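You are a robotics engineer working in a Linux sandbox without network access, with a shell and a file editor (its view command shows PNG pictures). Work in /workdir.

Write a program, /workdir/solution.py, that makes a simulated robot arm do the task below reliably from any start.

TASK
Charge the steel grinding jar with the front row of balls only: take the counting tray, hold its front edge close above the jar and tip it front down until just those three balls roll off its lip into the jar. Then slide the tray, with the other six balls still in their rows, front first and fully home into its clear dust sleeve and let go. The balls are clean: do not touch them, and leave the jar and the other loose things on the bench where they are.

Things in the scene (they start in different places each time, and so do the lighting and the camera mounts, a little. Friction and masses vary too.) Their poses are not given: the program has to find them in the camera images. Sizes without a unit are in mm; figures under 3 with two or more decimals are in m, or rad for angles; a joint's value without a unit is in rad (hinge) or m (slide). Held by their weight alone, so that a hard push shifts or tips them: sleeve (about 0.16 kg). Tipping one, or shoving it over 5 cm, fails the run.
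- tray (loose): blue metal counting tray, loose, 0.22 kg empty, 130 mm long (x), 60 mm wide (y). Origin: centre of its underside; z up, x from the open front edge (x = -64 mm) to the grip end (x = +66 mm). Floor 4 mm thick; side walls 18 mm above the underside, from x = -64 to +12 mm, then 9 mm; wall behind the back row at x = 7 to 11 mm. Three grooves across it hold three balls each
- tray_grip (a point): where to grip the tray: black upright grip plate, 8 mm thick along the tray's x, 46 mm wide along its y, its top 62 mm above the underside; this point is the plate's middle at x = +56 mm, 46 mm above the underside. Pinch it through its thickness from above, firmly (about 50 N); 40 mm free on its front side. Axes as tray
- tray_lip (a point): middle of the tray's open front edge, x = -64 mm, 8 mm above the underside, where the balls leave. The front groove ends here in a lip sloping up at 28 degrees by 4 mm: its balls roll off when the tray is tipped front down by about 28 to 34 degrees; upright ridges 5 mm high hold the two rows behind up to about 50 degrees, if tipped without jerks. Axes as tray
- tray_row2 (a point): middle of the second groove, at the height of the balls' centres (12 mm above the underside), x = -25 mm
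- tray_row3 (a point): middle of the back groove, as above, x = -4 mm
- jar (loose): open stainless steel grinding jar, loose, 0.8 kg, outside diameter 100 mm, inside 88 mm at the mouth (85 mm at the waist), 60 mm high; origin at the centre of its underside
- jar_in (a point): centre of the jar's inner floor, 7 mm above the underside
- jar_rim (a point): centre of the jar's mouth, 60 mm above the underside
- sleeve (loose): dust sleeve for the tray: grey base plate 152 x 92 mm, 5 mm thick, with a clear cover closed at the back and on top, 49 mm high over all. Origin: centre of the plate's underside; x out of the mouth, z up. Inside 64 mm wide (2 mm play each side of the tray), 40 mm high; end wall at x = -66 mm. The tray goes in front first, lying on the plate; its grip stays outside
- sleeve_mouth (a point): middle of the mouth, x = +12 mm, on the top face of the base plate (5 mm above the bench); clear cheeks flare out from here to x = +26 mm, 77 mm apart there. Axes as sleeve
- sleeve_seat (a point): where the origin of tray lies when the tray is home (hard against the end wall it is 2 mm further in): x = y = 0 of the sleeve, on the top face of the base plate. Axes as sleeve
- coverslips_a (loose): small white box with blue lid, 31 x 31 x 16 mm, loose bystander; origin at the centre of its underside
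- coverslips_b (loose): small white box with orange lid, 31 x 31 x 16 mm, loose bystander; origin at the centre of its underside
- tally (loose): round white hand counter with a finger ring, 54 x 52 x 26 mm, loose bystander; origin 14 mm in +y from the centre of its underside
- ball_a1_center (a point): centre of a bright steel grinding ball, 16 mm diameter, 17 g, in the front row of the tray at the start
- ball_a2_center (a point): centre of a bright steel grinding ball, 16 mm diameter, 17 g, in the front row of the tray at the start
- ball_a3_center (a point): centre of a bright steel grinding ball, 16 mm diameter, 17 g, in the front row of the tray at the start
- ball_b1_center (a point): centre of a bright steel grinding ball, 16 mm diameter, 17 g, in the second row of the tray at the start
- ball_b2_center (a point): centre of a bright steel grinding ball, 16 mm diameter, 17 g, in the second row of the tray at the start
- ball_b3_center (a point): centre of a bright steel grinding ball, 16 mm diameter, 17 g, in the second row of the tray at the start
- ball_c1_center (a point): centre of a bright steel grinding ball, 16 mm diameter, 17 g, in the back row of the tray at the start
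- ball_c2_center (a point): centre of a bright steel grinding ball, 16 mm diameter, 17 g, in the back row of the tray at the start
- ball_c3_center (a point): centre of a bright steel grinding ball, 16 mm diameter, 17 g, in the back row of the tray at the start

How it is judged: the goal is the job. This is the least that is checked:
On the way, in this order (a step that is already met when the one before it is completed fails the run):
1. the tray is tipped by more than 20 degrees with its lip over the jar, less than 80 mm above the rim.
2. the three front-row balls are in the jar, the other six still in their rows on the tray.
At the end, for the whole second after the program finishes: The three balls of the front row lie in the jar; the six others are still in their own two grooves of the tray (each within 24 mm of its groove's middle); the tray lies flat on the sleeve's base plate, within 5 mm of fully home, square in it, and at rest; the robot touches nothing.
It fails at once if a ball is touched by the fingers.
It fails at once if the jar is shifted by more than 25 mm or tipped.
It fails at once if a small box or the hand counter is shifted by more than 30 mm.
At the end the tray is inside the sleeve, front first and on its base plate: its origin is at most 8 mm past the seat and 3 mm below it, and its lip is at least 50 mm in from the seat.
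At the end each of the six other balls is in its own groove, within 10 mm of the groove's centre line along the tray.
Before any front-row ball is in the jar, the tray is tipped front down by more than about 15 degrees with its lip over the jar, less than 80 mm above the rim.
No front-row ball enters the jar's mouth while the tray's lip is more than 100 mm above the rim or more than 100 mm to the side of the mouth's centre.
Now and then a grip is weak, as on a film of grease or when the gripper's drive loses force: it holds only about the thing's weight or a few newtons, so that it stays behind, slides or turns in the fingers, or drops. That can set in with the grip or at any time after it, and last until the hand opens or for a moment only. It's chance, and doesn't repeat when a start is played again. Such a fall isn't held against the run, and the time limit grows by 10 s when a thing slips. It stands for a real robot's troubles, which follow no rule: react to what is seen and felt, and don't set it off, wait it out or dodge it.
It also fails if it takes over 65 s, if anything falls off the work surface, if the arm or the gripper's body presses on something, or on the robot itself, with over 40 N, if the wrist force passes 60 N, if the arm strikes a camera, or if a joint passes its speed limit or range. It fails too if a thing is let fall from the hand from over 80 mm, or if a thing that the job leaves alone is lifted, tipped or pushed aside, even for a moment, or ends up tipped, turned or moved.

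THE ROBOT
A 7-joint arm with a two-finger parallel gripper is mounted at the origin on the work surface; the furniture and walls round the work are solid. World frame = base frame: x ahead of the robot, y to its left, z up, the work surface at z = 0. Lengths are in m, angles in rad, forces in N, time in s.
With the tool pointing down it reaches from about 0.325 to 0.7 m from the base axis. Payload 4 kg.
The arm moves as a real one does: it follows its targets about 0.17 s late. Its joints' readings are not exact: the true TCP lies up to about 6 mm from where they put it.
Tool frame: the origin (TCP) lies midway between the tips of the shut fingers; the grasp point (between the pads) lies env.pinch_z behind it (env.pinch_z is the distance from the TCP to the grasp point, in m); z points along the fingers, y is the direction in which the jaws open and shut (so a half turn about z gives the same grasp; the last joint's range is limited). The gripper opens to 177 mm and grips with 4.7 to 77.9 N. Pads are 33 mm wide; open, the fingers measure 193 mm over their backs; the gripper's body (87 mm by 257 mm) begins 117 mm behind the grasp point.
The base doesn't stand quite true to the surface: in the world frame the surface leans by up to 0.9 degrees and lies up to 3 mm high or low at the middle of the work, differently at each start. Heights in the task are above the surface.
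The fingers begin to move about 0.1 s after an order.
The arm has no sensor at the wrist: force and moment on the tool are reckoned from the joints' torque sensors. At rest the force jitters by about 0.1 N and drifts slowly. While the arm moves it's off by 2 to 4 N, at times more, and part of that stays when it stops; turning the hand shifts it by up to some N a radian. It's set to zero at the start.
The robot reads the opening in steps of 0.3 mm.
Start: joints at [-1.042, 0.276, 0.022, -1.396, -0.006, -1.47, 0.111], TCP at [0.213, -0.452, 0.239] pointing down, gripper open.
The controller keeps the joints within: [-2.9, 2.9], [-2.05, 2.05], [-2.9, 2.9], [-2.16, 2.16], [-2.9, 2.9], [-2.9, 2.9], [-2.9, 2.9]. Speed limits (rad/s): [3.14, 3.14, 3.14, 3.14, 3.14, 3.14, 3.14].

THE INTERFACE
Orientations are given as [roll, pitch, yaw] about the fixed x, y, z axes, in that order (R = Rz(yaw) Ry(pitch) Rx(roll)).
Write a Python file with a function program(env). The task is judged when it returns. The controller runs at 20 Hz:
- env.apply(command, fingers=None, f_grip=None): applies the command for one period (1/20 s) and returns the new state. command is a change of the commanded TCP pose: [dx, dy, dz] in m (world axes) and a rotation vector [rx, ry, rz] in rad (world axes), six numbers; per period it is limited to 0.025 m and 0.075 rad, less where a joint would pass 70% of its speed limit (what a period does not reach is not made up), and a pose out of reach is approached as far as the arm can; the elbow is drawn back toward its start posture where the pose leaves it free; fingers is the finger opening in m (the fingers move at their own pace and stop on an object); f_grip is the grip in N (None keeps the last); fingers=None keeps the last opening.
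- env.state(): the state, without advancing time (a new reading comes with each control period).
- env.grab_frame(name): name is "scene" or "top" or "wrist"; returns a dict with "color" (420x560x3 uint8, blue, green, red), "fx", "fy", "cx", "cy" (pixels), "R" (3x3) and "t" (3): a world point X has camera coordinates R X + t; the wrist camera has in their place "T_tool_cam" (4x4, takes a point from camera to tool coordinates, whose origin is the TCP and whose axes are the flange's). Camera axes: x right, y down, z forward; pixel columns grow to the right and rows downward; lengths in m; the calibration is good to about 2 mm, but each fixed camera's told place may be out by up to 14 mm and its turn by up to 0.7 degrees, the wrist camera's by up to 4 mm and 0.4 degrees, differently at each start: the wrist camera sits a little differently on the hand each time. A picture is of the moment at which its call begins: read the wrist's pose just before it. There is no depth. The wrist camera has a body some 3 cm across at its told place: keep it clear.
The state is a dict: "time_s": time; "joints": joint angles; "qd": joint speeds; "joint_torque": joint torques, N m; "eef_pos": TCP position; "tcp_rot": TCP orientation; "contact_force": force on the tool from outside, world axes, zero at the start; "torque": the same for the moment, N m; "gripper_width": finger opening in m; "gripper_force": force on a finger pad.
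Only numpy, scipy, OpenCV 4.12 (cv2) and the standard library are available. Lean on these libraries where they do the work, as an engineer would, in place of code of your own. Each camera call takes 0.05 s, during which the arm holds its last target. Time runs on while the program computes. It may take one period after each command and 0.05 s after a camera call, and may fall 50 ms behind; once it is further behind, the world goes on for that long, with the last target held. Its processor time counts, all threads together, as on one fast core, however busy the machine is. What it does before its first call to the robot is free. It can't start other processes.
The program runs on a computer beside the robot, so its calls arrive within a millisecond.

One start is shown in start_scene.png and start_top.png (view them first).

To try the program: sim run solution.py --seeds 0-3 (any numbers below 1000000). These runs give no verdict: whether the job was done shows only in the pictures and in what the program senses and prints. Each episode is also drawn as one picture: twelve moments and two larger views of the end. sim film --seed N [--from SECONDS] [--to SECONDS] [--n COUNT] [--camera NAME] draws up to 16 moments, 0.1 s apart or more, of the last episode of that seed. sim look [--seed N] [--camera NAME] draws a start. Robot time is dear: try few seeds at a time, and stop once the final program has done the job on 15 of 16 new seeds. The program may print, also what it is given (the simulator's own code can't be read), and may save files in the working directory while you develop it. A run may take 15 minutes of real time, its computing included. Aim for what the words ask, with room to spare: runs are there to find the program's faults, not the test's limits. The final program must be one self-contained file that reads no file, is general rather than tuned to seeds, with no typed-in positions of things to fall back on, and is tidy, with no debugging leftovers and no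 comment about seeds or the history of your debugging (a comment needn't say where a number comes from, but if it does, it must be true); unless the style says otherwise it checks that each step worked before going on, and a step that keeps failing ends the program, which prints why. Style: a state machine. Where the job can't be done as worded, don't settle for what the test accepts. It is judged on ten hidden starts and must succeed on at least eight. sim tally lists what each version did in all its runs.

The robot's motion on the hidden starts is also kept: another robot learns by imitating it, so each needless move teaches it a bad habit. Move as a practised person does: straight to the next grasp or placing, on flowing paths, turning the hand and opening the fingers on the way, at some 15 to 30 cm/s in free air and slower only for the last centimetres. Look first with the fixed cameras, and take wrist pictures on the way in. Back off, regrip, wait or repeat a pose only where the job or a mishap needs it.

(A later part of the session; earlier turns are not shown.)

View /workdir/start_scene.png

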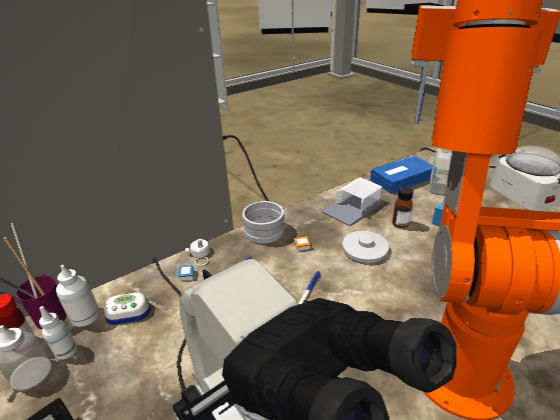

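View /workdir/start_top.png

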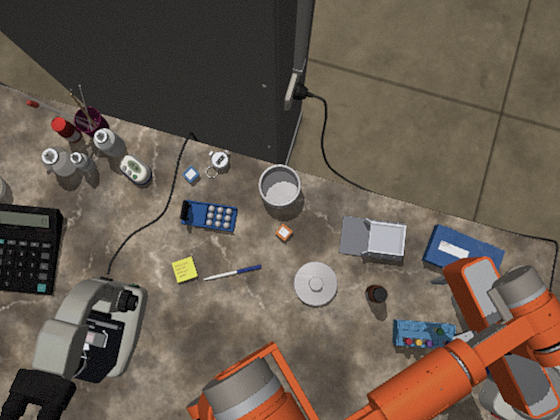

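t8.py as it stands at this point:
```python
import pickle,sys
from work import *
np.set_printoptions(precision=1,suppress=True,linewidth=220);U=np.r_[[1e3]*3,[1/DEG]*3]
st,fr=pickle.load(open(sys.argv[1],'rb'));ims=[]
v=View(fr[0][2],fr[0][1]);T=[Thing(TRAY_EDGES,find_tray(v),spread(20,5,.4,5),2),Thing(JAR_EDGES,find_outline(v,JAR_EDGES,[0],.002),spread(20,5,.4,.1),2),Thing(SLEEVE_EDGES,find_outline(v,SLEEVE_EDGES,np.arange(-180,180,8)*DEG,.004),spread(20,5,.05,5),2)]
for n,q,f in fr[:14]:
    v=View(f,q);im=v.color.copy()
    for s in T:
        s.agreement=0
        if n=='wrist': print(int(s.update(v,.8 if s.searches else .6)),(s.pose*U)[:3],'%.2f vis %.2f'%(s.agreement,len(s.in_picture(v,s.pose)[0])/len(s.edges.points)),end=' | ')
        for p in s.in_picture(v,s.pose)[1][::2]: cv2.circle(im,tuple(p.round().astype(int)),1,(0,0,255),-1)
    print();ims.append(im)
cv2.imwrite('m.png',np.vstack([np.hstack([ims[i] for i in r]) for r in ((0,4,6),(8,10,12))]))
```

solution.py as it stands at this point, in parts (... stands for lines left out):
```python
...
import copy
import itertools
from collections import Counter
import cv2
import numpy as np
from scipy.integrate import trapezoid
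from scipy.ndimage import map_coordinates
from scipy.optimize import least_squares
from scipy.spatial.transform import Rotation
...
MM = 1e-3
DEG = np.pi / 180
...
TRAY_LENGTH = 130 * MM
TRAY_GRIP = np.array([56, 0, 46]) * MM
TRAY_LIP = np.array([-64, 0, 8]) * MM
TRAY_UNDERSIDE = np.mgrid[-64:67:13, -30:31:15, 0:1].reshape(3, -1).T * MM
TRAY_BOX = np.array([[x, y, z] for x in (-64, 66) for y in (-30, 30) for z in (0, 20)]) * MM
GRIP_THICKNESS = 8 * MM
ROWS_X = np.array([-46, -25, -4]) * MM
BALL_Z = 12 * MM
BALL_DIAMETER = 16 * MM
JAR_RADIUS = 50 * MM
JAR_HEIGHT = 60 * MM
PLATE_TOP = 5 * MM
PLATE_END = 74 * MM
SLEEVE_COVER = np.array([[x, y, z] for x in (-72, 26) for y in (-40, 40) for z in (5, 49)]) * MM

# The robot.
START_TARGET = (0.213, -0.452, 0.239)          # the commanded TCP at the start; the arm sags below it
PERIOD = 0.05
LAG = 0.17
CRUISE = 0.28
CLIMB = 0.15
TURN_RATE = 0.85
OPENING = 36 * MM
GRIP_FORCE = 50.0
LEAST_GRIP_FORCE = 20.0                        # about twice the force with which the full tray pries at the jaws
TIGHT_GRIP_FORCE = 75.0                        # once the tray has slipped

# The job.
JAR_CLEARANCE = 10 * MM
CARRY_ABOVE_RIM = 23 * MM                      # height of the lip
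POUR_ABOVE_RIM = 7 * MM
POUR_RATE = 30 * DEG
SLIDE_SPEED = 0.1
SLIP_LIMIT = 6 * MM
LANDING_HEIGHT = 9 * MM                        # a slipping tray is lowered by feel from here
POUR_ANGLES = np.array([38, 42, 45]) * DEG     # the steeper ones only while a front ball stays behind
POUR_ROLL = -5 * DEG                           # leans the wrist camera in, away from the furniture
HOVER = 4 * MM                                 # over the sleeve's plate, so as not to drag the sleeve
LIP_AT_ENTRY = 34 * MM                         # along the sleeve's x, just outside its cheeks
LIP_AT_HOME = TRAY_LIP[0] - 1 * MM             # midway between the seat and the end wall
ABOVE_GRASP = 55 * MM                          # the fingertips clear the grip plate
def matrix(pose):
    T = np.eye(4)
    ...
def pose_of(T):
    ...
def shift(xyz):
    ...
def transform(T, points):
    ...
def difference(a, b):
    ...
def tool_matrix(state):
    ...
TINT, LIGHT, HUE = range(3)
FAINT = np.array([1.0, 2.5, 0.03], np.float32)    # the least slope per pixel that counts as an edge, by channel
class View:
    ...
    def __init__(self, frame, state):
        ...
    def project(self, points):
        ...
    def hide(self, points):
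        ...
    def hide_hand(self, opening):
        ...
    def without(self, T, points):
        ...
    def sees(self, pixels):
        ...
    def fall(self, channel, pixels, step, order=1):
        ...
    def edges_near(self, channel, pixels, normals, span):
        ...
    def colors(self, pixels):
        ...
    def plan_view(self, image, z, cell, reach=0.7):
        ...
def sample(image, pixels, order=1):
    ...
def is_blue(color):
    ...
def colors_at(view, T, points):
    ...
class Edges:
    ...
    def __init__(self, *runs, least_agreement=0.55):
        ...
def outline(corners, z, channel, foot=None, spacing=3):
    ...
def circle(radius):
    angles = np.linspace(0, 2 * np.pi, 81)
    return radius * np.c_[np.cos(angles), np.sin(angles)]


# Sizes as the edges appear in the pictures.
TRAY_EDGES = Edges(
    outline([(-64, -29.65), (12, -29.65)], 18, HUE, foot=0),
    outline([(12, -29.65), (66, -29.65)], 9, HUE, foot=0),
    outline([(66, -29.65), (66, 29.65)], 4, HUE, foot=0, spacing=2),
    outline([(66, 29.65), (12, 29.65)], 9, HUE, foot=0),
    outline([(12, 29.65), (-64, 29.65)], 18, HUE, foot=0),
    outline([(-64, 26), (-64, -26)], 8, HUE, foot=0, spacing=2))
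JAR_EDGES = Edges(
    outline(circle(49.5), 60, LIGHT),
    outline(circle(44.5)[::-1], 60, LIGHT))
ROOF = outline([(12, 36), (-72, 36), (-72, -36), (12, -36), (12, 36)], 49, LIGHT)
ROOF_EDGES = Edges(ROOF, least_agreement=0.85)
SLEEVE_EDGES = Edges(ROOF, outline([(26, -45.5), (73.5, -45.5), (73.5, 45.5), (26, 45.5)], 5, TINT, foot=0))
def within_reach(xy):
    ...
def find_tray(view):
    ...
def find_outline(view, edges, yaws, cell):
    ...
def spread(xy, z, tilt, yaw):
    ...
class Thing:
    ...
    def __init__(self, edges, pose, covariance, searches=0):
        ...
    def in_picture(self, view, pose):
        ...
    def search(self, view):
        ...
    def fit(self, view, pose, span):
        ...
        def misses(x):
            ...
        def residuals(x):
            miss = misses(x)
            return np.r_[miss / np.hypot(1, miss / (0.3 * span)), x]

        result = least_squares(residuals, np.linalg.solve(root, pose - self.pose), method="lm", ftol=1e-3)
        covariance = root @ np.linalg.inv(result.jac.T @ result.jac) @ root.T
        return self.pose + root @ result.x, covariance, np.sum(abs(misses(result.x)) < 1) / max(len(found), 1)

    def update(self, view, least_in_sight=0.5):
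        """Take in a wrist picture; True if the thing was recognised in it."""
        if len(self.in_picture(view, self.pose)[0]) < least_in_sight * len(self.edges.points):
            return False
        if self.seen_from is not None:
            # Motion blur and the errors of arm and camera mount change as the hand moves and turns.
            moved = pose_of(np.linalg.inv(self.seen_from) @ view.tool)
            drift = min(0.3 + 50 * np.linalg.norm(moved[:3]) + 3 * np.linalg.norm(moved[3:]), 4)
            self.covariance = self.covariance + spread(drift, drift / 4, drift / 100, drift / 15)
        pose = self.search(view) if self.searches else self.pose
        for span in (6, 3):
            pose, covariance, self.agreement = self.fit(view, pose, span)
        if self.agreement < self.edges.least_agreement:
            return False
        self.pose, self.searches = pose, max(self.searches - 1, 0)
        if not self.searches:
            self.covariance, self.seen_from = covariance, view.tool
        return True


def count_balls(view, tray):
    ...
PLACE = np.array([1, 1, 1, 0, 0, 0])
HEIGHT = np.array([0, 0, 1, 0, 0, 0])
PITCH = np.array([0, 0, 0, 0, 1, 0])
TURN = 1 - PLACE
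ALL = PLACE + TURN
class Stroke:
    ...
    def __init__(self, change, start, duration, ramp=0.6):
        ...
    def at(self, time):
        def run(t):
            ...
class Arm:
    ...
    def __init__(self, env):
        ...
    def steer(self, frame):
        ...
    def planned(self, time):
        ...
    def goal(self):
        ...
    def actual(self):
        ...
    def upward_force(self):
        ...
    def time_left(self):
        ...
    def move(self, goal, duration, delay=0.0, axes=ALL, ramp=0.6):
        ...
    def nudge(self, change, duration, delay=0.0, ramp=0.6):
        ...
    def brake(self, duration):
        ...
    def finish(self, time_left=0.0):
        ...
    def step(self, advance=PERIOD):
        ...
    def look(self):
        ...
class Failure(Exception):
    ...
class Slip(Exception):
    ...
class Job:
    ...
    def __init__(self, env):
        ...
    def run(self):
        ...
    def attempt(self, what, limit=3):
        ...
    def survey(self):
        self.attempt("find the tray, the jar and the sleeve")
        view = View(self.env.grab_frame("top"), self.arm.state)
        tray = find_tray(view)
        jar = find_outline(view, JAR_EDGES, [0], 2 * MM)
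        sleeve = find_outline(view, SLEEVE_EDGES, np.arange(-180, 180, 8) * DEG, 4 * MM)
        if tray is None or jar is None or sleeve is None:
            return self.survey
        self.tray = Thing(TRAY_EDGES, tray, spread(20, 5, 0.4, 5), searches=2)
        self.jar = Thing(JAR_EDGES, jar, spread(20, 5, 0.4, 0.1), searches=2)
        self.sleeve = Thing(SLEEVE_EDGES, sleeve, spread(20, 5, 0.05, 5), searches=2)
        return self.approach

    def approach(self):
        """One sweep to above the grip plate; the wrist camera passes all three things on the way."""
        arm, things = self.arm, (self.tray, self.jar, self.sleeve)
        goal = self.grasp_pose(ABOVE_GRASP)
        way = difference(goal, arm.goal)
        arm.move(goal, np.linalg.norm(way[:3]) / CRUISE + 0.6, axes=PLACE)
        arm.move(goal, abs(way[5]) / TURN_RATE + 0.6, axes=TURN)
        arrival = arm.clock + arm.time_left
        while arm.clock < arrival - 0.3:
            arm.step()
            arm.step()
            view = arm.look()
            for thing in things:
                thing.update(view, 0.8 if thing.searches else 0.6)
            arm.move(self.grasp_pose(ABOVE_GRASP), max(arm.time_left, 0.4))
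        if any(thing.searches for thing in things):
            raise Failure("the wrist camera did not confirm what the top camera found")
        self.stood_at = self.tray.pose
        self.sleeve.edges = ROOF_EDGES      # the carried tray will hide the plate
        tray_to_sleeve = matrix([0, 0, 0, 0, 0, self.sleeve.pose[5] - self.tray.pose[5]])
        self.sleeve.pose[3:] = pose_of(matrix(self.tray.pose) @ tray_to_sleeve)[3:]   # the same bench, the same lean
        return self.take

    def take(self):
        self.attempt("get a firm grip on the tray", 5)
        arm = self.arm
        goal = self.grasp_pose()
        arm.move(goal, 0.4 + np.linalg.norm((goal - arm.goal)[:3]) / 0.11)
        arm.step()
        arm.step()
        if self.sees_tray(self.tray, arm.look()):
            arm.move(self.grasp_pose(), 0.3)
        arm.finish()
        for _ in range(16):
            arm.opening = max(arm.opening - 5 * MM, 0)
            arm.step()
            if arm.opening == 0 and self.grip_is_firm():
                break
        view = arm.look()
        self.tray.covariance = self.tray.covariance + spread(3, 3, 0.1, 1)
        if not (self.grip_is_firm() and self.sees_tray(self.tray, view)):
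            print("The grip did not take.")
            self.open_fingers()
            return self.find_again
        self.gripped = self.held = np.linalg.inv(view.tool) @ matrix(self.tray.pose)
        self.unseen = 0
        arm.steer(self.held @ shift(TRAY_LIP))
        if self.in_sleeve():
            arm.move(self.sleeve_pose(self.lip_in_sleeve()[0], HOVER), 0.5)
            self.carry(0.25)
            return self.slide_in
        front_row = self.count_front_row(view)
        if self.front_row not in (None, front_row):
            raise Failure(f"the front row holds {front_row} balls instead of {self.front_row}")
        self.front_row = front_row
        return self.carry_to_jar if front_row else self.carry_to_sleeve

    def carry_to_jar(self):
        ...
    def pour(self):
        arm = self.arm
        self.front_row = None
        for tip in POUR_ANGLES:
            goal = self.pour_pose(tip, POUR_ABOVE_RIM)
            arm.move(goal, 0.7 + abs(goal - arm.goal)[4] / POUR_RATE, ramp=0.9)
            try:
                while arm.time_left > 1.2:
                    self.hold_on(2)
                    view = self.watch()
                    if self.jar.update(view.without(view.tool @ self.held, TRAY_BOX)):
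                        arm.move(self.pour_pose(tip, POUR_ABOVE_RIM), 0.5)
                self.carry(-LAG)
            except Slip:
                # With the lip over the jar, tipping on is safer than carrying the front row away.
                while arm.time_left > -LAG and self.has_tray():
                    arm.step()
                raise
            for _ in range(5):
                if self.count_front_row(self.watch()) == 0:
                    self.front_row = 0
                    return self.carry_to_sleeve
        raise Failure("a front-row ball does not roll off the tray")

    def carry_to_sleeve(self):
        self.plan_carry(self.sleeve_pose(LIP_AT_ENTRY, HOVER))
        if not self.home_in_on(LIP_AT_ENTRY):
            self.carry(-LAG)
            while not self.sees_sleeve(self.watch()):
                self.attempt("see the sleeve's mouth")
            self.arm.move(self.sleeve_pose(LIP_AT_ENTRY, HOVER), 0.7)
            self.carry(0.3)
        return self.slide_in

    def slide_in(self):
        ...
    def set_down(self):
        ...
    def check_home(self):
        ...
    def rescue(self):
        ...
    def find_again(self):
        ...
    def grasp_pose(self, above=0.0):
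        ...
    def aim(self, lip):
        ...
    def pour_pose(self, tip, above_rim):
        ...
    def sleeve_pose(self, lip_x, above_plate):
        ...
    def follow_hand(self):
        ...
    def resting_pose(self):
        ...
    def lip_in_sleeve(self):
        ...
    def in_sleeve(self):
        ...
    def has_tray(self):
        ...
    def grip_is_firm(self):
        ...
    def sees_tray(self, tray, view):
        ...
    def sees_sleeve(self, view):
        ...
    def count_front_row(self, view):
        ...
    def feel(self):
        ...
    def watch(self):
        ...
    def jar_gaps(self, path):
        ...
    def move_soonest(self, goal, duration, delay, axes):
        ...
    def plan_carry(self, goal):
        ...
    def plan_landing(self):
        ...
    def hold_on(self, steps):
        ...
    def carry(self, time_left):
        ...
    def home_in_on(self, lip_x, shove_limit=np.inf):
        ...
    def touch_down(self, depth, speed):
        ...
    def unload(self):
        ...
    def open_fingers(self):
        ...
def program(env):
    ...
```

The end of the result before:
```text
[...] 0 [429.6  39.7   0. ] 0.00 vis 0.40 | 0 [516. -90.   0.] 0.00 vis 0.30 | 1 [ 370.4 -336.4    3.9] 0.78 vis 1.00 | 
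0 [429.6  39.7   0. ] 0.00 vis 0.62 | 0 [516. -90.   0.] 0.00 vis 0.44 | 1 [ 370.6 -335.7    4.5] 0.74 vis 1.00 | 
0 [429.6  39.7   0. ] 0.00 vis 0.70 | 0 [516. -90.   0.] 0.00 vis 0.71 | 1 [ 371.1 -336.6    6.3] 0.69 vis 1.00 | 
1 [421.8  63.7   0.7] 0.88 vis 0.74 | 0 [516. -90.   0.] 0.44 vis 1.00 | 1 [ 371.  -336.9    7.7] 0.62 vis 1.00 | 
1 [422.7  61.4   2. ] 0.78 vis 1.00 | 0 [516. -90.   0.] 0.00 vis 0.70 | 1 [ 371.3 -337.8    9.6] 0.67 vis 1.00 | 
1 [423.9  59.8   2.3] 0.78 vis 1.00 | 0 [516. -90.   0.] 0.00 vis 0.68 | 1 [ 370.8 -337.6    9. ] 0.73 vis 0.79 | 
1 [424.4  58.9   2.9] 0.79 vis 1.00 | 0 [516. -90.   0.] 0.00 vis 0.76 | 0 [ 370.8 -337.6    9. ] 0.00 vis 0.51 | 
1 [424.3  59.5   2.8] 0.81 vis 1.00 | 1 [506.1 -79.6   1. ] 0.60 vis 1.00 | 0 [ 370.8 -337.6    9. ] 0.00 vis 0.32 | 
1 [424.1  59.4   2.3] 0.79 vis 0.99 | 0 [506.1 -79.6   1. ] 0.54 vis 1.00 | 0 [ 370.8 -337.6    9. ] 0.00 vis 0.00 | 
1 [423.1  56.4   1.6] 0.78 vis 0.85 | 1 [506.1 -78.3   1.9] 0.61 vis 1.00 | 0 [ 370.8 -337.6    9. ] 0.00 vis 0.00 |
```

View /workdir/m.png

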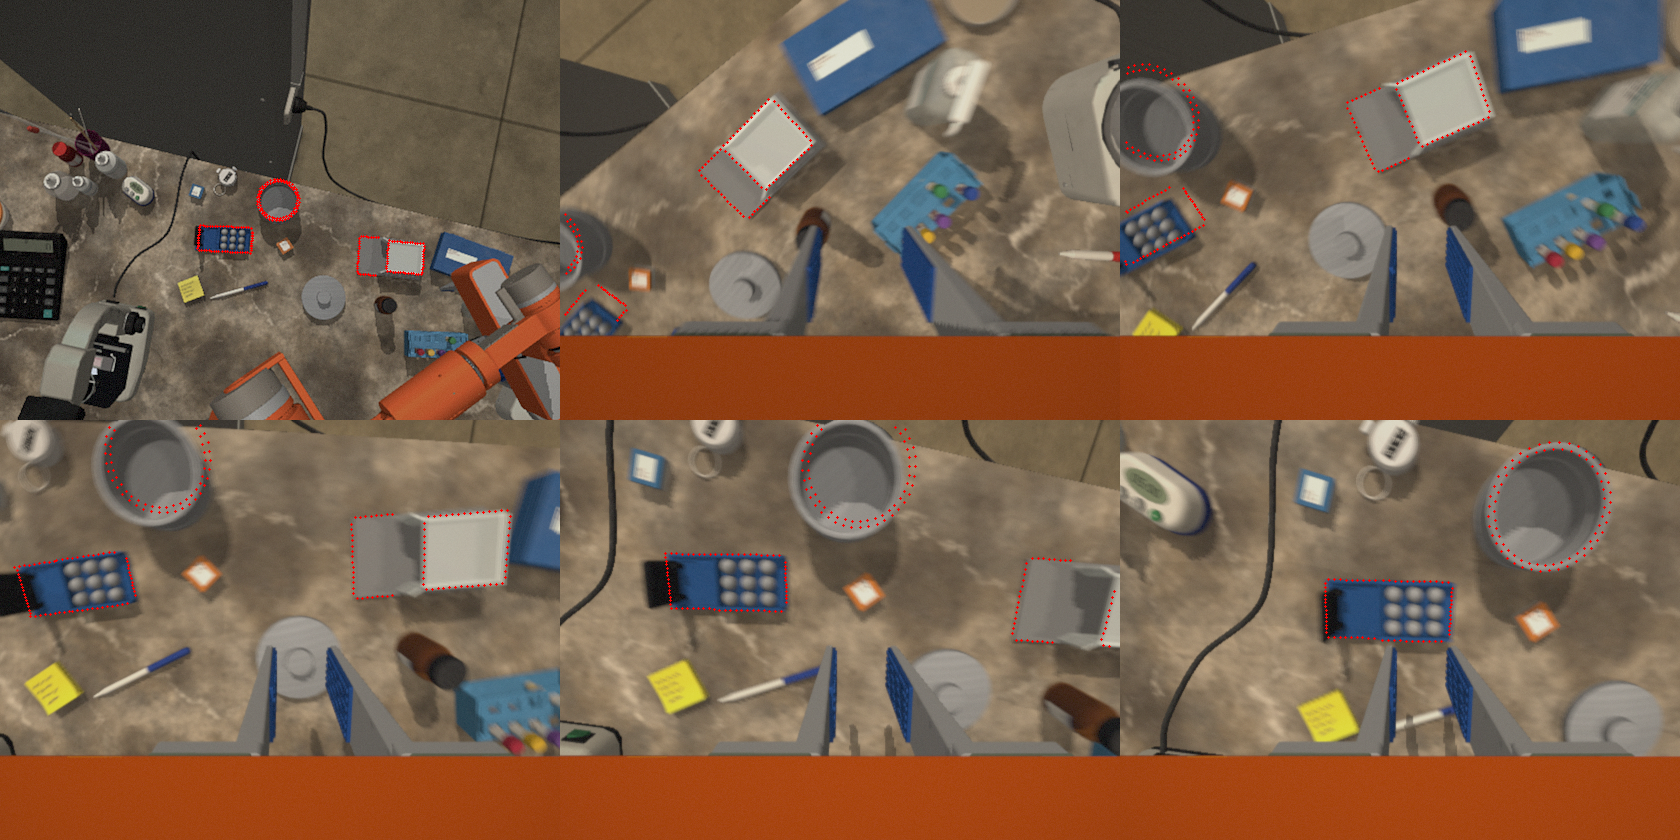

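```bash
cd /workdir; python3 - <<'E'
s=open('work.py').read()
def rep(a,b):
    global s
    assert a in s,a
    s=s.replace(a,b)
rep("thing.update(view, 0.8 if thing.searches else 0.6)","thing.update(view, 0.65)")
rep("""        if any(thing.searches for thing in things):
            raise Failure("the wrist camera did not confirm what the top camera found")
""","""        while self.tray.searches:
            self.attempt("recognise the tray with the wrist camera", 8)
            self.tray.update(arm.look())
        for thing in (self.jar, self.sleeve):
            if thing.searches == FIRST_SEARCHES:
                # Not recognised yet: the top camera misplaced it about as much as the tray.
                thing.pose[:3] += (self.tray.pose - from_above)[:3]
""")
rep("        goal = self.grasp_pose(ABOVE_GRASP)\n","        from_above = self.tray.pose\n        goal = self.grasp_pose(ABOVE_GRASP)\n")
rep("searches=2)","FIRST_SEARCHES)")
rep("# The job.\n","# The job.\nFIRST_SEARCHES = 2                             # wrist sightings needed to confirm the top camera\n")
rep("    outline(circle(44.5)[::-1], 60, LIGHT))","    outline(circle(44.5)[::-1], 60, LIGHT), least_agreement=0.5)")
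rep("""0.5)
                self.carry(-LAG)
""","""0.5)
                if self.jar.searches:
                    raise Failure("the wrist camera does not show the jar under the lip")
                self.carry(-LAG)
""")
rep("        if self.sees_tray(self.tray, arm.look()):\n","        view = arm.look()\n        self.jar.update(view)\n        if self.sees_tray(self.tray, view):\n")
open('work.py','w').write(s)
E
cat > t9.py <<'E'
import pickle,glob
from work import *
np.set_printoptions(precision=1,suppress=True,linewidth=220)
for fn in glob.glob('d/r*'):
    st,fr=pickle.load(open(fn,'rb'))
    v=View(fr[0][2],fr[0][1]);T=[Thing(TRAY_EDGES,find_tray(v),spread(20,5,.4,5),2),Thing(JAR_EDGES,find_outline(v,JAR_EDGES,[0],.002),spread(20,5,.4,.1),2),Thing(SLEEVE_EDGES,find_outline(v,SLEEVE_EDGES,np.arange(-180,180,8)*DEG,.004),spread(20,5,.05,5),2)];H=[[],[],[]]
    for n,q,f in fr[1:14]:
        if q['time_s']>3.2: break
        v=View(f,q)
        for s,h in zip(T,H):
            if s.update(v,.65): h.append(s.pose[:3]*1e3)
    print(fn,*['n=%d spread %s z %.1f |'%(len(h),abs(h-h[-1]).max(0),h[-1][2]) for h in H],T[0].pose[3:5]/DEG)
E
python3 t9.py
```

```text
d/r0.45108.pk n=7 spread [1.1 2.4 3.8] z 3.6 | n=8 spread [0.4 1.8 1.9] z -0.9 | n=9 spread [1.1 3.3 8.1] z -7.2 | [-0.2 -0.7]
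d/r0.48776.pk n=6 spread [0.5 1.5 1.8] z 0.8 | n=7 spread [0.7 0.4 0.7] z -0.2 | n=9 spread [1.1 4.2 4.5] z -1.4 | [-0.3  0.3]
d/r0.46813.pk n=6 spread [0.5 0.9 1.2] z 1.9 | n=7 spread [0.2 0.3 1.7] z -1.4 | n=9 spread [0.9 2.5 7.2] z -6.5 | [-0.2 -0.3]
d/r0.47123.pk n=8 spread [0.4 3.6 1.1] z 1.2 | n=9 spread [0.1 2.3 0.7] z 1.1 | n=9 spread [0.3 2.9 5.7] z 0.9 | [-0.1  0.3]
d/r0.47129.pk n=6 spread [0.7 0.6 0.4] z 2.5 | n=8 spread [0.6 0.9 0.9] z 2.1 | n=9 spread [1.  1.6 3.3] z -1.9 | [-0.2 -0.1]
d/r0.47295.pk n=6 spread [0.3 1.2 0.5] z 4.9 | n=7 spread [0.8 0.3 1.5] z 2.1 | n=9 spread [1.2 2.5 2.8] z -0.4 | [0.1 0.2]
d/r0.47361.pk n=6 spread [0.4 0.6 1.1] z 0.3 | n=4 spread [0.2 1.9 2.3] z -0.7 | n=9 spread [3.  6.  9.5] z -8.3 | [ 0.1 -0.1]
d/r0.44952.pk n=7 spread [1.3 1.5 0.7] z 6.7 | n=7 spread [1.3 1.  0.6] z 4.0 | n=9 spread [0.9 2.2 4.1] z -0.5 | [-0.  -0.1]
d/r0.47801.pk n=6 spread [0.9 1.2 0.6] z 1.2 | n=8 spread [1.  1.7 0.9] z -3.1 | n=8 spread [2.6 1.3 7.4] z -8.5 | [ 0.  -0.1]
d/r0.48840.pk n=8 spread [1.8 0.9 0.9] z 1.8 | n=6 spread [0.6 1.  0.2] z -1.6 | n=8 spread [1.5 1.2 2.8] z -0.3 | [0.2 0.1]
d/r0.44950.pk n=6 spread [0.4 1.4 1.7] z 2.9 | n=7 spread [2.1 2.6 0.3] z -0.6 | n=9 spread [3.3 4.3 4.2] z -2.2 | [0.1 0. ]
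d/r0.47546.pk n=7 spread [1.8 4.9 2.5] z -6.1 | n=7 spread [ 6.  10.6 12.6] z -3.9 | n=8 spread [2.1 1.3 3. ] z -0.4 | [-0.2  0.4]
d/r0.47988.pk n=7 spread [1.2 1.1 1.8] z 0.5 | n=7 spread [1.2 0.4 1.2] z -1.0 | n=9 spread [0.6 0.9 2.3] z -3.6 | [-0.1  0.2]
d/r0.46608.pk n=8 spread [1.4 1.3 1.2] z 5.3 | n=6 spread [1.  0.5 0.7] z 2.1 | n=9 spread [0.7 4.4 6.5] z -5.2 | [-0.1 -0.4]
d/r0.47288.pk n=6 spread [1.2 0.8 0.4] z 2.6 | n=7 spread [0.6 0.2 0.7] z 2.8 | n=9 spread [0.9 2.1 6.3] z 1.4 | [-0.1 -0.1]
d/r0.47260.pk n=6 spread [0.8 1.9 2.7] z 3.3 | n=8 spread [2.6 2.1 1.4] z -1.8 | n=9 spread [4.5 5.6 7.7] z -5.5 | [ 0.1 -0.3]
d/r0.46112.pk n=7 spread [0.8 1.5 1.7] z 7.4 | n=8 spread [0.2 1.3 0.2] z 4.4 | n=10 spread [1.2 2.8 5.3] z 2.6 | [0.2 0.1]
d/r0.50269.pk n=8 spread [1.3 9.2 2.9] z 1.5 | n=4 spread [1.7 2.2 0.5] z 1.5 | n=9 spread [1.3 4.  4.1] z 9.0 | [0.1 0.1]
d/r0.48354.pk n=6 spread [0.3 2.1 3.8] z 1.1 | n=8 spread [2.  1.8 3.1] z 0.3 | n=9 spread [1.1 1.1 1.4] z 0.3 | [0.1 0.5]
d/r0.48541.pk n=5 spread [ 7.7 34.4  4.2] z 1.2 | n=6 spread [1.  0.8 1.4] z -0.5 | n=9 spread [2.5 1.5 1.1] z 1.1 | [-0.   0.2]
d/r0.45987.pk n=8 spread [0.5 1.9 1.1] z 5.5 | n=7 spread [1.  1.2 1.5] z 3.9 | n=9 spread [2.  4.  2.4] z 3.8 | [0.2 0.5]
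d/r0.49092.pk n=7 spread [0.6 1.8 0.7] z 6.0 | n=8 spread [0.1 1.  2.4] z 2.4 | n=9 spread [0.3 1.  6.1] z 0.2 | [-0.  -0.5]
```

```bash
cd /workdir; sed -i 's/.8 if s.searches else .6/.65/' t8.py; sed -i 's/((0,4,6),(8,10,12))/((7,8,9),(10,11,12))/' t8.py; python3 t8.py d/r0.48541.pk | cut -d'|' -f1,2
```

View /workdir/m.png

```text

0 [468.1  53.5   0. ] 0.00 vis 0.00 | 0 [506. -52.   0.] 0.00 vis 0.00 
0 [468.1  53.5   0. ] 0.00 vis 0.00 | 0 [506. -52.   0.] 0.00 vis 0.00 
0 [468.1  53.5   0. ] 0.00 vis 0.00 | 0 [506. -52.   0.] 0.00 vis 0.10 
0 [468.1  53.5   0. ] 0.00 vis 0.29 | 0 [506. -52.   0.] 0.00 vis 0.22 
0 [468.1  53.5   0. ] 0.00 vis 0.43 | 0 [506. -52.   0.] 0.00 vis 0.35 
0 [468.1  53.5   0. ] 0.00 vis 0.48 | 0 [506. -52.   0.] 0.00 vis 0.56 
1 [447.5  82.5  -0.9] 0.59 vis 0.60 | 1 [491.7 -60.7  -1.9] 0.89 vis 1.00 
0 [447.5  82.5  -0.9] 0.50 vis 0.88 | 1 [492.1 -60.9  -1.6] 0.86 vis 1.00 
1 [455.   49.7  -3.1] 0.66 vis 1.00 | 1 [492.6 -61.1  -1.3] 0.89 vis 1.00 
1 [455.   48.1  -0.5] 0.73 vis 1.00 | 1 [492.9 -61.2  -1.2] 1.00 vis 1.00 
1 [455.2  47.8   0.5] 0.78 vis 1.00 | 1 [492.8 -61.4  -0.8] 1.00 vis 1.00 
1 [455.2  48.1   1.2] 0.82 vis 1.00 | 1 [492.7 -61.4  -0.5] 0.93 vis 1.00 
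1 [455.7  47.2   0.3] 1.00 vis 0.75 | 0 [492.7 -61.4  -0.5] 0.00 vis 0.44
```

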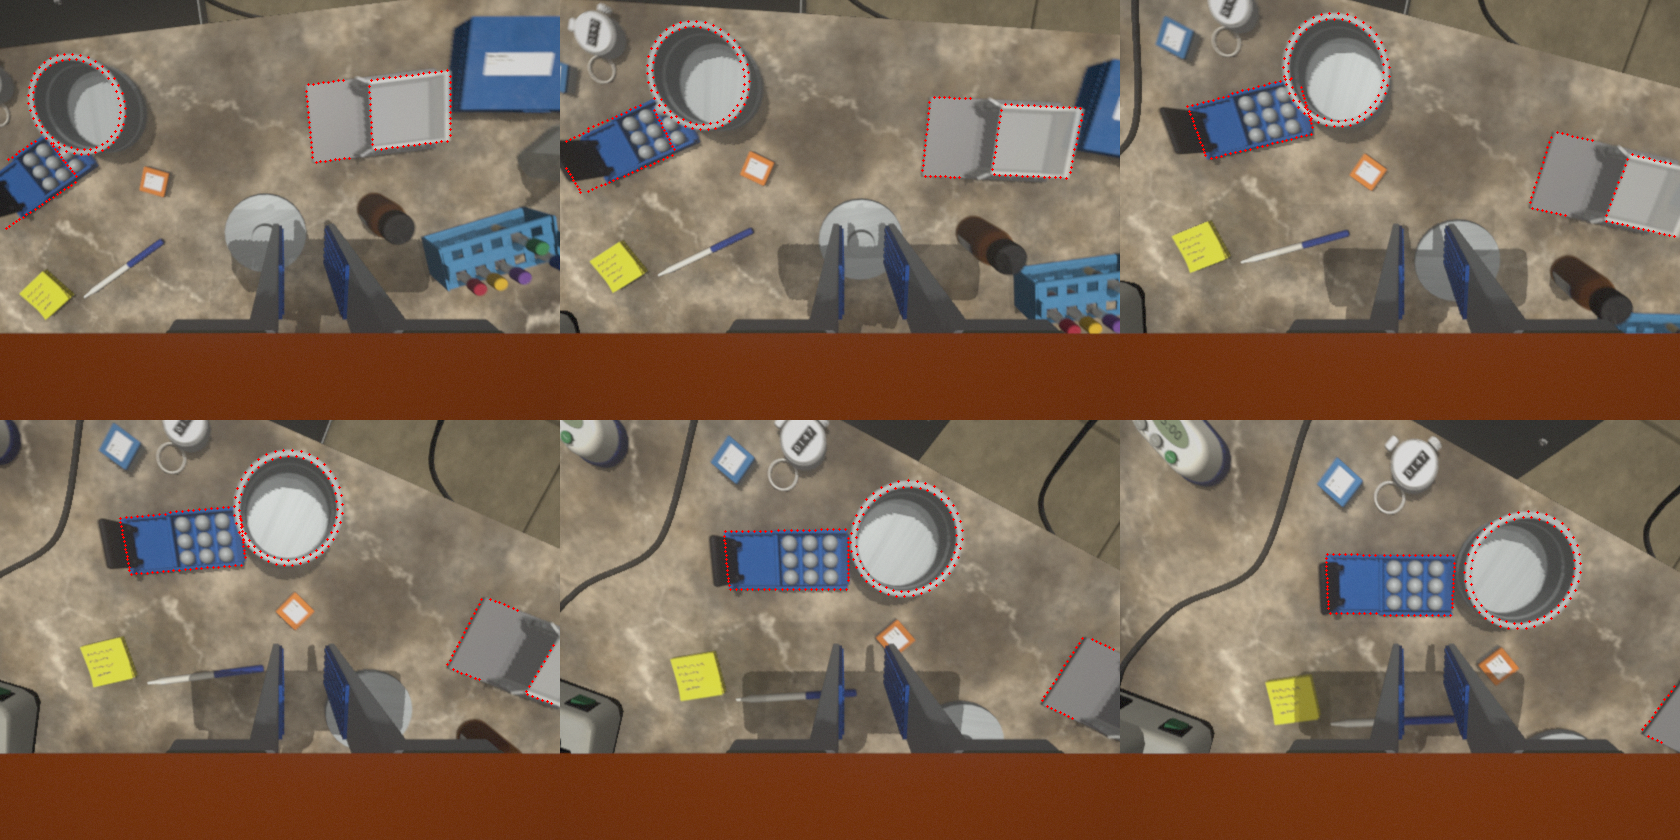

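```bash
cd /workdir; python3 - <<'E'
s=open('work.py').read()
def rep(a,b):
    global s
    assert a in s,a
    s=s.replace(a,b)
rep("""            for thing in things:
                thing.update(view, 0.65)
""","""            self.jar.update(view, 0.65)
            self.sleeve.update(view, 0.65)
            # With its lip behind the jar, the tray could be matched one row of balls out.
            self.tray.update(view.without(matrix(self.jar.pose), JAR_HULL),
                             0.85 if self.tray.searches else 0.6, wide=True)
""")
rep("arm, things = self.arm, (self.tray, self.jar, self.sleeve)","arm = self.arm");rep("for t in things:","for t in (self.tray,self.jar,self.sleeve):")
rep("def update(self, view, least_in_sight=0.5):","def update(self, view, least_in_sight=0.5, wide=False):")
rep("self.search(view) if self.searches else","self.search(view) if wide or self.searches else")
rep("PLATE_TOP = 5","JAR_HULL = np.array([[JAR_RADIUS * np.cos(a), JAR_RADIUS * np.sin(a), z]\n                     for a in np.arange(0, 360, 20) * DEG for z in (0, JAR_HEIGHT)])\nPLATE_TOP = 5")
open('work.py','w').write(s)
E
sed -i 's/if s.update(v,.65):/if (s.update(v.without(matrix(T[1].pose),JAR_HULL),.85 if s.searches else .6,True) if s is T[0] else s.update(v,.65)):/' t9.py; python3 t9.py | cut -d'|' -f1;  grep -v '#DBG' work.py > solution.py; sim run solution.py --seeds 9,1002
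```

```text
d/r0.45108.pk n=6 spread [0.4 2.6 1. ] z 3.7 
d/r0.48776.pk n=6 spread [0.5 1.5 1.8] z 0.8 
d/r0.46813.pk n=5 spread [0.5 0.9 0.3] z 1.9 
d/r0.47123.pk n=7 spread [0.3 1.4 1.7] z 1.2 
d/r0.47129.pk n=5 spread [0.6 0.6 0.4] z 2.5 
d/r0.47295.pk n=5 spread [0.3 1.  0.9] z 4.9 
d/r0.47361.pk n=5 spread [0.5 0.6 1.2] z 0.2 
d/r0.44952.pk n=6 spread [1.2 1.5 0.8] z 6.8 
d/r0.47801.pk n=5 spread [1.  1.  0.5] z 1.2 
d/r0.48840.pk n=6 spread [1.2 0.9 0.8] z 1.7 
d/r0.44950.pk n=5 spread [0.2 1.1 1. ] z 3.0 
d/r0.47546.pk n=6 spread [0.9 4.4 2.2] z -6.0 
d/r0.47988.pk n=6 spread [1.2 1.1 1.8] z 0.6 
d/r0.46608.pk n=6 spread [1.2 1.4 0.4] z 5.2 
d/r0.47288.pk n=5 spread [0.8 0.9 0.6] z 2.7 
d/r0.47260.pk n=5 spread [0.3 1.1 1.4] z 3.4 
d/r0.46112.pk n=6 spread [0.6 1.5 1.7] z 7.4 
d/r0.50269.pk n=7 spread [1.3 7.2 1.4] z 1.6 
d/r0.48354.pk n=6 spread [0.3 2.1 3.8] z 1.1 
seed 9: ran (15.33 s, 0.38 s of it while the program computed)
  peaks (forces smoothed over 0.04 s; joint_speed as a share of its limit): {'wrist_N': 5.43, 'joint_speed': 0.31}
  printed:
    Done: the front row is poured and the tray lies at x = -2.2 mm in the sleeve.
seed 1002: ran (14.65 s, 0.4 s of it while the program computed)
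  peaks (forces smoothed over 0.04 s; joint_speed as a share of its limit): {'wrist_N': 6.68, 'joint_speed': 0.3}
  printed:
    Done: the front row is poured and the tray lies at x = -2.7 mm in the sleeve.
seed 9 drawn, picture: /workdir/pics/film_43_9.png
seed 1002 drawn, picture: /workdir/pics/film_43_1002.png
2 run
Traceback (most recent call last):
  File "/workdir/t9.py", line 12, in <module>
    print(fn,*['n=%d spread %s z %.1f |'%(len(h),abs(h-h[-1]).max(0),h[-1][2]) for h in H],T[0].pose[3:5]/DEG)
                                                       ~^^^^
IndexError: list index out of range
```

```bash
cd /workdir; python3 - <<'E'
s=open('work.py').read()
a=s.index("JAR_HULL = ");b=s.index("PLATE_TOP = 5");s=s[:a]+s[b:]
a=s.index("            # With its lip behind");b=s.index("            arm.move(self.grasp_pose(ABOVE_GRASP), max")
s=s[:a]+"""            # Search anew each time: with its lip behind the jar, the tray may match a row of balls out.
            self.tray.update(view, 0.85 if self.tray.searches else 0.6, wide=True)
"""+s[b:]
open('work.py','w').write(s)
E
sed -i 's/v.without(matrix(T\[1\].pose),JAR_HULL)/v/' t9.py; python3 t9.py | cut -d'|' -f1 && grep -v '#DBG' work.py > solution.py && sim run solution.py --seeds 2000-2007
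```

```text
d/r0.45108.pk n=6 spread [0.4 2.6 1. ] z 3.7 
d/r0.48776.pk n=6 spread [0.5 1.5 1.8] z 0.8 
d/r0.46813.pk n=6 spread [0.5 0.9 1.2] z 1.9 
d/r0.47123.pk n=7 spread [0.3 1.4 1.7] z 1.2 
d/r0.47129.pk n=5 spread [0.6 0.6 0.4] z 2.5 
d/r0.47295.pk n=5 spread [0.3 1.  0.8] z 4.9 
d/r0.47361.pk n=5 spread [0.5 0.6 1.2] z 0.2 
d/r0.44952.pk n=6 spread [1.2 1.5 0.8] z 6.8 
d/r0.47801.pk n=5 spread [1.  1.  0.5] z 1.2 
d/r0.48840.pk n=6 spread [1.2 0.9 0.8] z 1.7 
d/r0.44950.pk n=5 spread [0.2 1.1 1. ] z 3.0 
d/r0.47546.pk n=6 spread [0.9 4.4 2.2] z -6.0 
d/r0.47988.pk n=6 spread [1.2 1.1 1.8] z 0.6 
d/r0.46608.pk n=6 spread [1.3 1.4 0.3] z 5.3 
d/r0.47288.pk n=5 spread [0.8 0.9 0.6] z 2.7 
d/r0.47260.pk n=5 spread [0.3 1.1 1.4] z 3.4 
d/r0.46112.pk n=6 spread [0.6 1.5 1.8] z 7.4 
d/r0.50269.pk n=7 spread [1.3 7.2 1.4] z 1.6 
d/r0.48354.pk n=6 spread [0.3 2.1 3.8] z 1.1 
d/r0.48541.pk n=4 spread [0.3 1.5 4.5] z 1.4 
d/r0.45987.pk n=7 spread [0.3 1.8 0.9] z 5.5 
d/r0.49092.pk n=6 spread [0.5 1.1 0.1] z 6.1 
seed 2000: ran (14.86 s, 0.41 s of it while the program computed)
  peaks (forces smoothed over 0.04 s; joint_speed as a share of its limit): {'wrist_N': 5.32, 'joint_speed': 0.31}
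  printed:
    Done: the front row is poured and the tray lies at x = -2.3 mm in the sleeve.
seed 2001: ran (14.68 s, 0.38 s of it while the program computed)
  peaks (forces smoothed over 0.04 s; joint_speed as a share of its limit): {'wrist_N': 4.67, 'joint_speed': 0.3}
  printed:
    Done: the front row is poured and the tray lies at x = -2.5 mm in the sleeve.
seed 2002: ran (14.86 s, 0.41 s of it while the program computed)
  peaks (forces smoothed over 0.04 s; joint_speed as a share of its limit): {'wrist_N': 7.1, 'joint_speed': 0.32}
  printed:
    Done: the front row is poured and the tray lies at x = -1.7 mm in the sleeve.
seed 2003: ran (14.74 s, 0.39 s of it while the program computed)
  peaks (forces smoothed over 0.04 s; joint_speed as a share of its limit): {'wrist_N': 6.12, 'joint_speed': 0.34}
  printed:
    Done: the front row is poured and the tray lies at x = -2.1 mm in the sleeve.
seed 2004: ran (14.92 s, 0.38 s of it while the program computed)
  peaks (forces smoothed over 0.04 s; joint_speed as a share of its limit): {'wrist_N': 4.83, 'joint_speed': 0.31}
  printed:
    Done: the front row is poured and the tray lies at x = -2.3 mm in the sleeve.
seed 2005: ran (14.87 s, 0.37 s of it while the program computed)
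  peaks (forces smoothed over 0.04 s; joint_speed as a share of its limit): {'wrist_N': 5.12, 'joint_speed': 0.3}
  printed:
    Done: the front row is poured and the tray lies at x = -1.6 mm in the sleeve.
seed 2006: ran (14.89 s, 0.39 s of it while the program computed)
  peaks (forces smoothed over 0.04 s; joint_speed as a share of its limit): {'wrist_N': 4.79, 'joint_speed': 0.32}
  printed:
    Done: the front row is poured and the tray lies at x = -2.0 mm in the sleeve.
seed 2007: ran (15.1 s, 0.4 s of it while the program computed)
  peaks (forces smoothed over 0.04 s; joint_speed as a share of its limit): {'wrist_N': 6.5, 'joint_speed': 0.32}
  printed:
    Done: the front row is poured and the tray lies at x = -0.6 mm in the sleeve.
seed 2000 drawn, picture: /workdir/pics/film_51_2000.png
seed 2001 drawn, picture: /workdir/pics/film_51_2001.png
seed 2002 drawn, picture: /workdir/pics/film_51_2002.png
seed 2003 drawn, picture: /workdir/pics/film_51_2003.png
seed 2004 drawn, picture: /workdir/pics/film_51_2004.png
seed 2005 drawn, picture: /workdir/pics/film_51_2005.png
seed 2006 drawn, picture: /workdir/pics/film_51_2006.png
seed 2007 drawn, picture: /workdir/pics/film_51_2007.png
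8 run
```

```bash
cd /workdir; sim run solution.py --seeds 2008-2015 | grep -v drawn; sim tally | tail -3; python3 - <<'E'
import cv2,glob,numpy as np
ims=[]
for s in range(2000,2016):
    im=cv2.imread(glob.glob(f'pics/film_*_{s}.png')[0])
    a=cv2.resize(im[835:975,280:500],None,fx=1.6,fy=1.6,interpolation=cv2.INTER_CUBIC);b=cv2.resize(im[840:940,830:930],(224,224),interpolation=cv2.INTER_CUBIC)
    t=np.hstack([a,b]);cv2.putText(t,str(s),(4,18),0,.6,(0,255,255),2);ims.append(t)
ims+=[ims[0]*0]*2
cv2.imwrite('m.png',np.vstack([np.hstack(ims[i:i+3]) for i in range(0,18,3)]))
E
```

View /workdir/m.png

```text
seed 2008: ran (14.73 s, 0.38 s of it while the program computed)
  peaks (forces smoothed over 0.04 s; joint_speed as a share of its limit): {'wrist_N': 7.26, 'joint_speed': 0.33}
  printed:
    Done: the front row is poured and the tray lies at x = -1.7 mm in the sleeve.
seed 2009: ran (14.45 s, 0.4 s of it while the program computed)
  peaks (forces smoothed over 0.04 s; joint_speed as a share of its limit): {'wrist_N': 4.59, 'joint_speed': 0.32}
  printed:
    Done: the front row is poured and the tray lies at x = -1.6 mm in the sleeve.
seed 2010: ran (14.62 s, 0.42 s of it while the program computed)
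  peaks (forces smoothed over 0.04 s; joint_speed as a share of its limit): {'wrist_N': 5.52, 'joint_speed': 0.33}
  printed:
    Done: the front row is poured and the tray lies at x = -1.2 mm in the sleeve.
seed 2011: ran (15.0 s, 0.4 s of it while the program computed)
  peaks (forces smoothed over 0.04 s; joint_speed as a share of its limit): {'wrist_N': 9.08, 'joint_speed': 0.33}
  printed:
    Done: the front row is poured and the tray lies at x = -2.1 mm in the sleeve.
seed 2012: ran (14.86 s, 0.41 s of it while the program computed)
  peaks (forces smoothed over 0.04 s; joint_speed as a share of its limit): {'wrist_N': 7.0, 'joint_speed': 0.3}
  printed:
    Done: the front row is poured and the tray lies at x = -2.7 mm in the sleeve.
seed 2013: ran (21.39 s, 0.44 s of it while the program computed)
  peaks (forces smoothed over 0.04 s; joint_speed as a share of its limit): {'wrist_N': 12.3, 'joint_speed': 0.29}
  printed:
    Slip in carry_to_jar: the grip went weak.
    Slip in pour: the grip went weak.
    Done: the front row is poured and the tray lies at x = -1.7 mm in the sleeve.
seed 2014: ran (14.66 s, 0.41 s of it while the program computed)
  peaks (forces smoothed over 0.04 s; joint_speed as a share of its limit): {'wrist_N': 4.49, 'joint_speed': 0.31}
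  printed:
    Done: the front row is poured and the tray lies at x = -0.4 mm in the sleeve.
seed 2015: ran (15.02 s, 0.42 s of it while the program computed)
  peaks (forces smoothed over 0.04 s; joint_speed as a share of its limit): {'wrist_N': 5.35, 'joint_speed': 0.3}
  printed:
    Done: the front row is poured and the tray lies at x = -2.3 mm in the sleeve.
8 run
version 26, dev.py: 1 runs, on seeds 1002; peak wrist force 8 N, highest fall 63 mm, largest shift of a thing to be left alone 0 mm
version 27, solution.py: 2 runs, on seeds 9,1002; peak wrist force 7 N, highest fall 64 mm, largest shift of a thing to be left alone 0 mm
version 28, solution.py as it stands: 16 runs, on seeds 2000-2015; peak wrist force 12 N, highest fall 62 mm, largest shift of a thing to be left alone 0 mm
```

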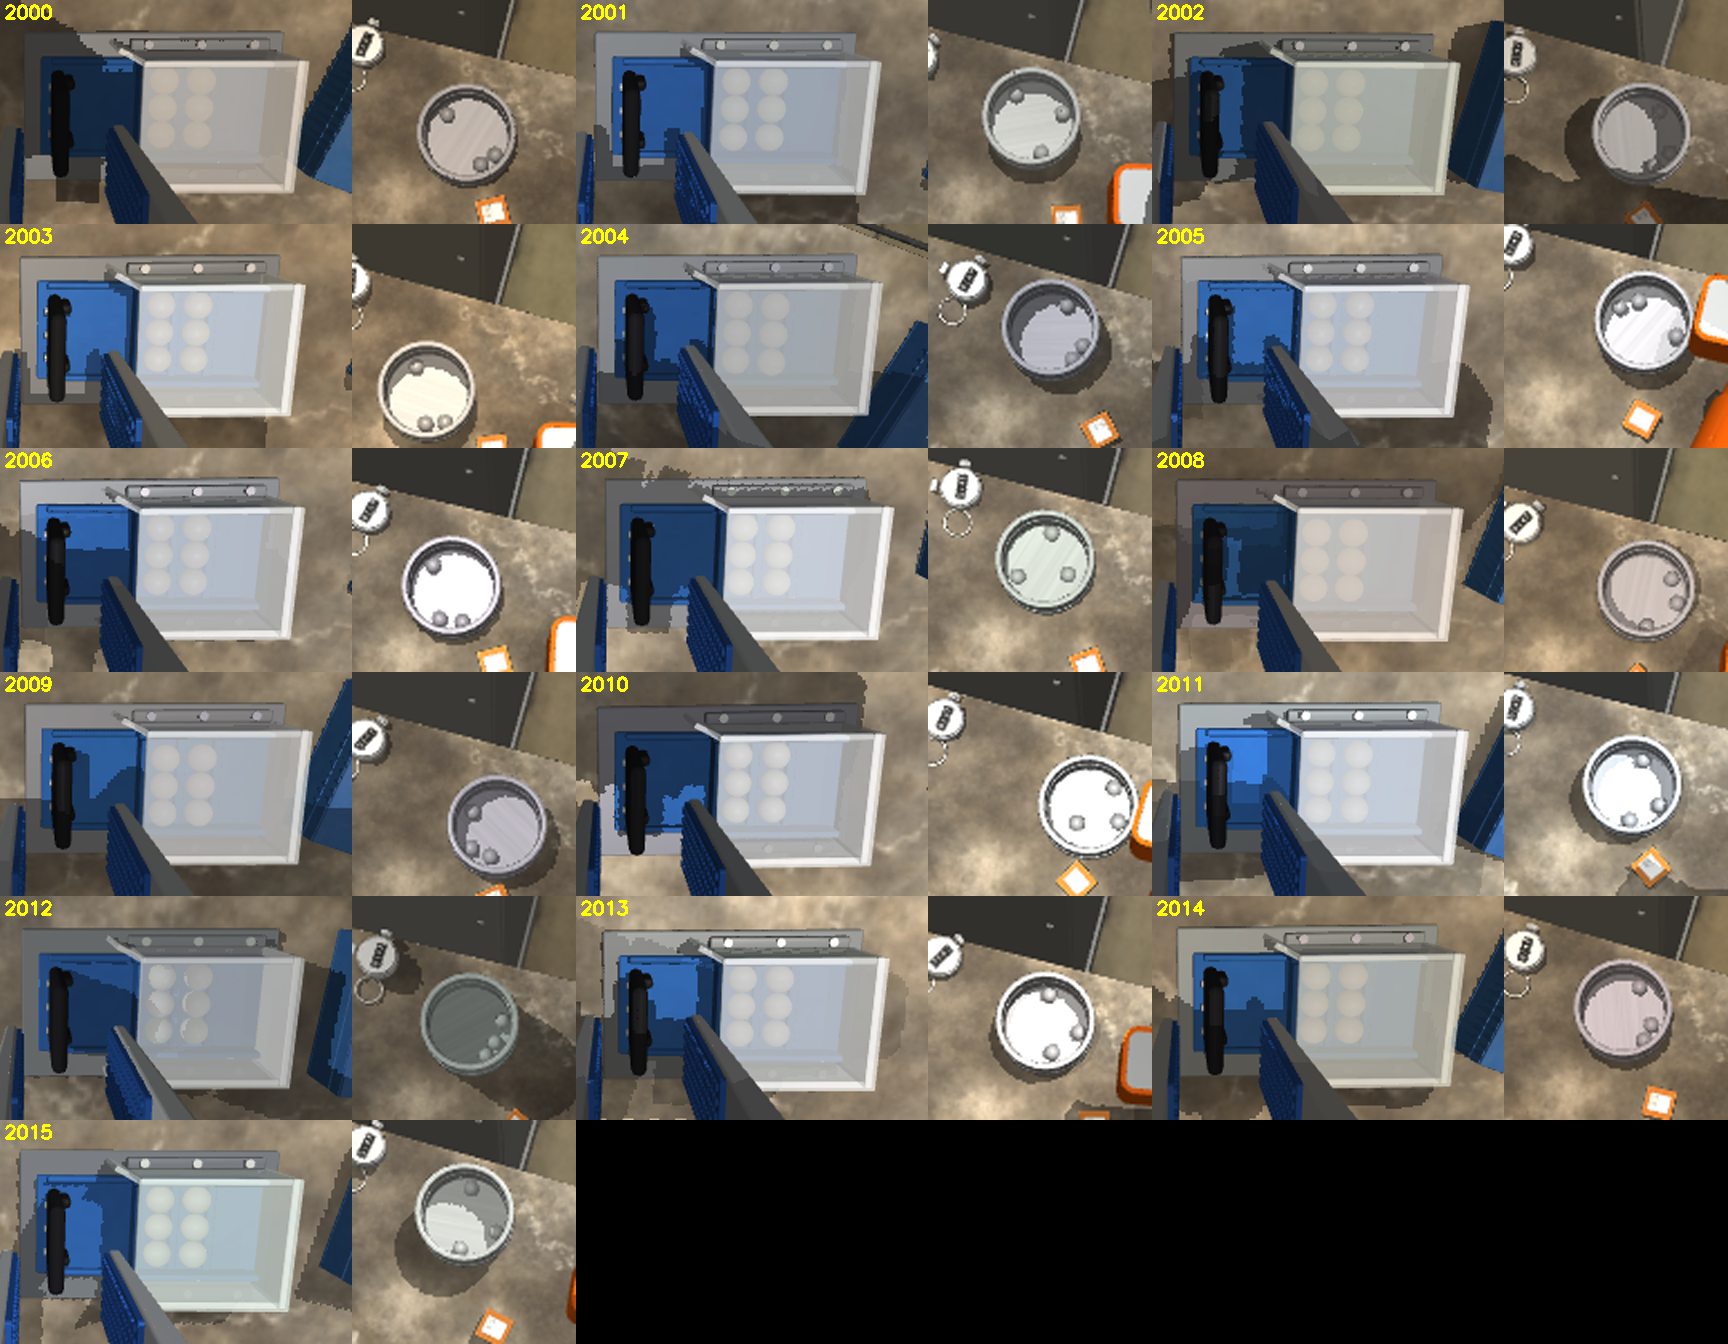

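```bash
cd /workdir; python3 -c "
import cv2,numpy as np
im=cv2.imread('pics/film_51_2002.png')[870:930,862:922]
cv2.imwrite('m.png',cv2.resize(np.clip((im-45.)*3.5,0,255).astype('uint8'),None,fx=9,fy=9,interpolation=cv2.INTER_CUBIC))"; grep -n -i 'seed\|DBG\|pickle\|open(' solution.py; grep -c . solution.py; mkdir -p dev_files; mv t?.py u.py tri.py ba.py clr.py plot.py show.py vis.py work.py hook.py dev.py probe.py explore.py o.txt m2.png d dev_files/; ls
```

View /workdir/m.png

```text
799
dev_files
m.png
pics
solution.py
start_scene.png
start_top.png
```

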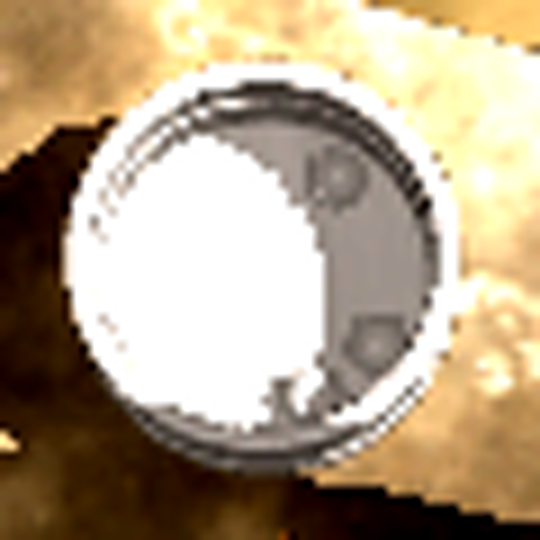

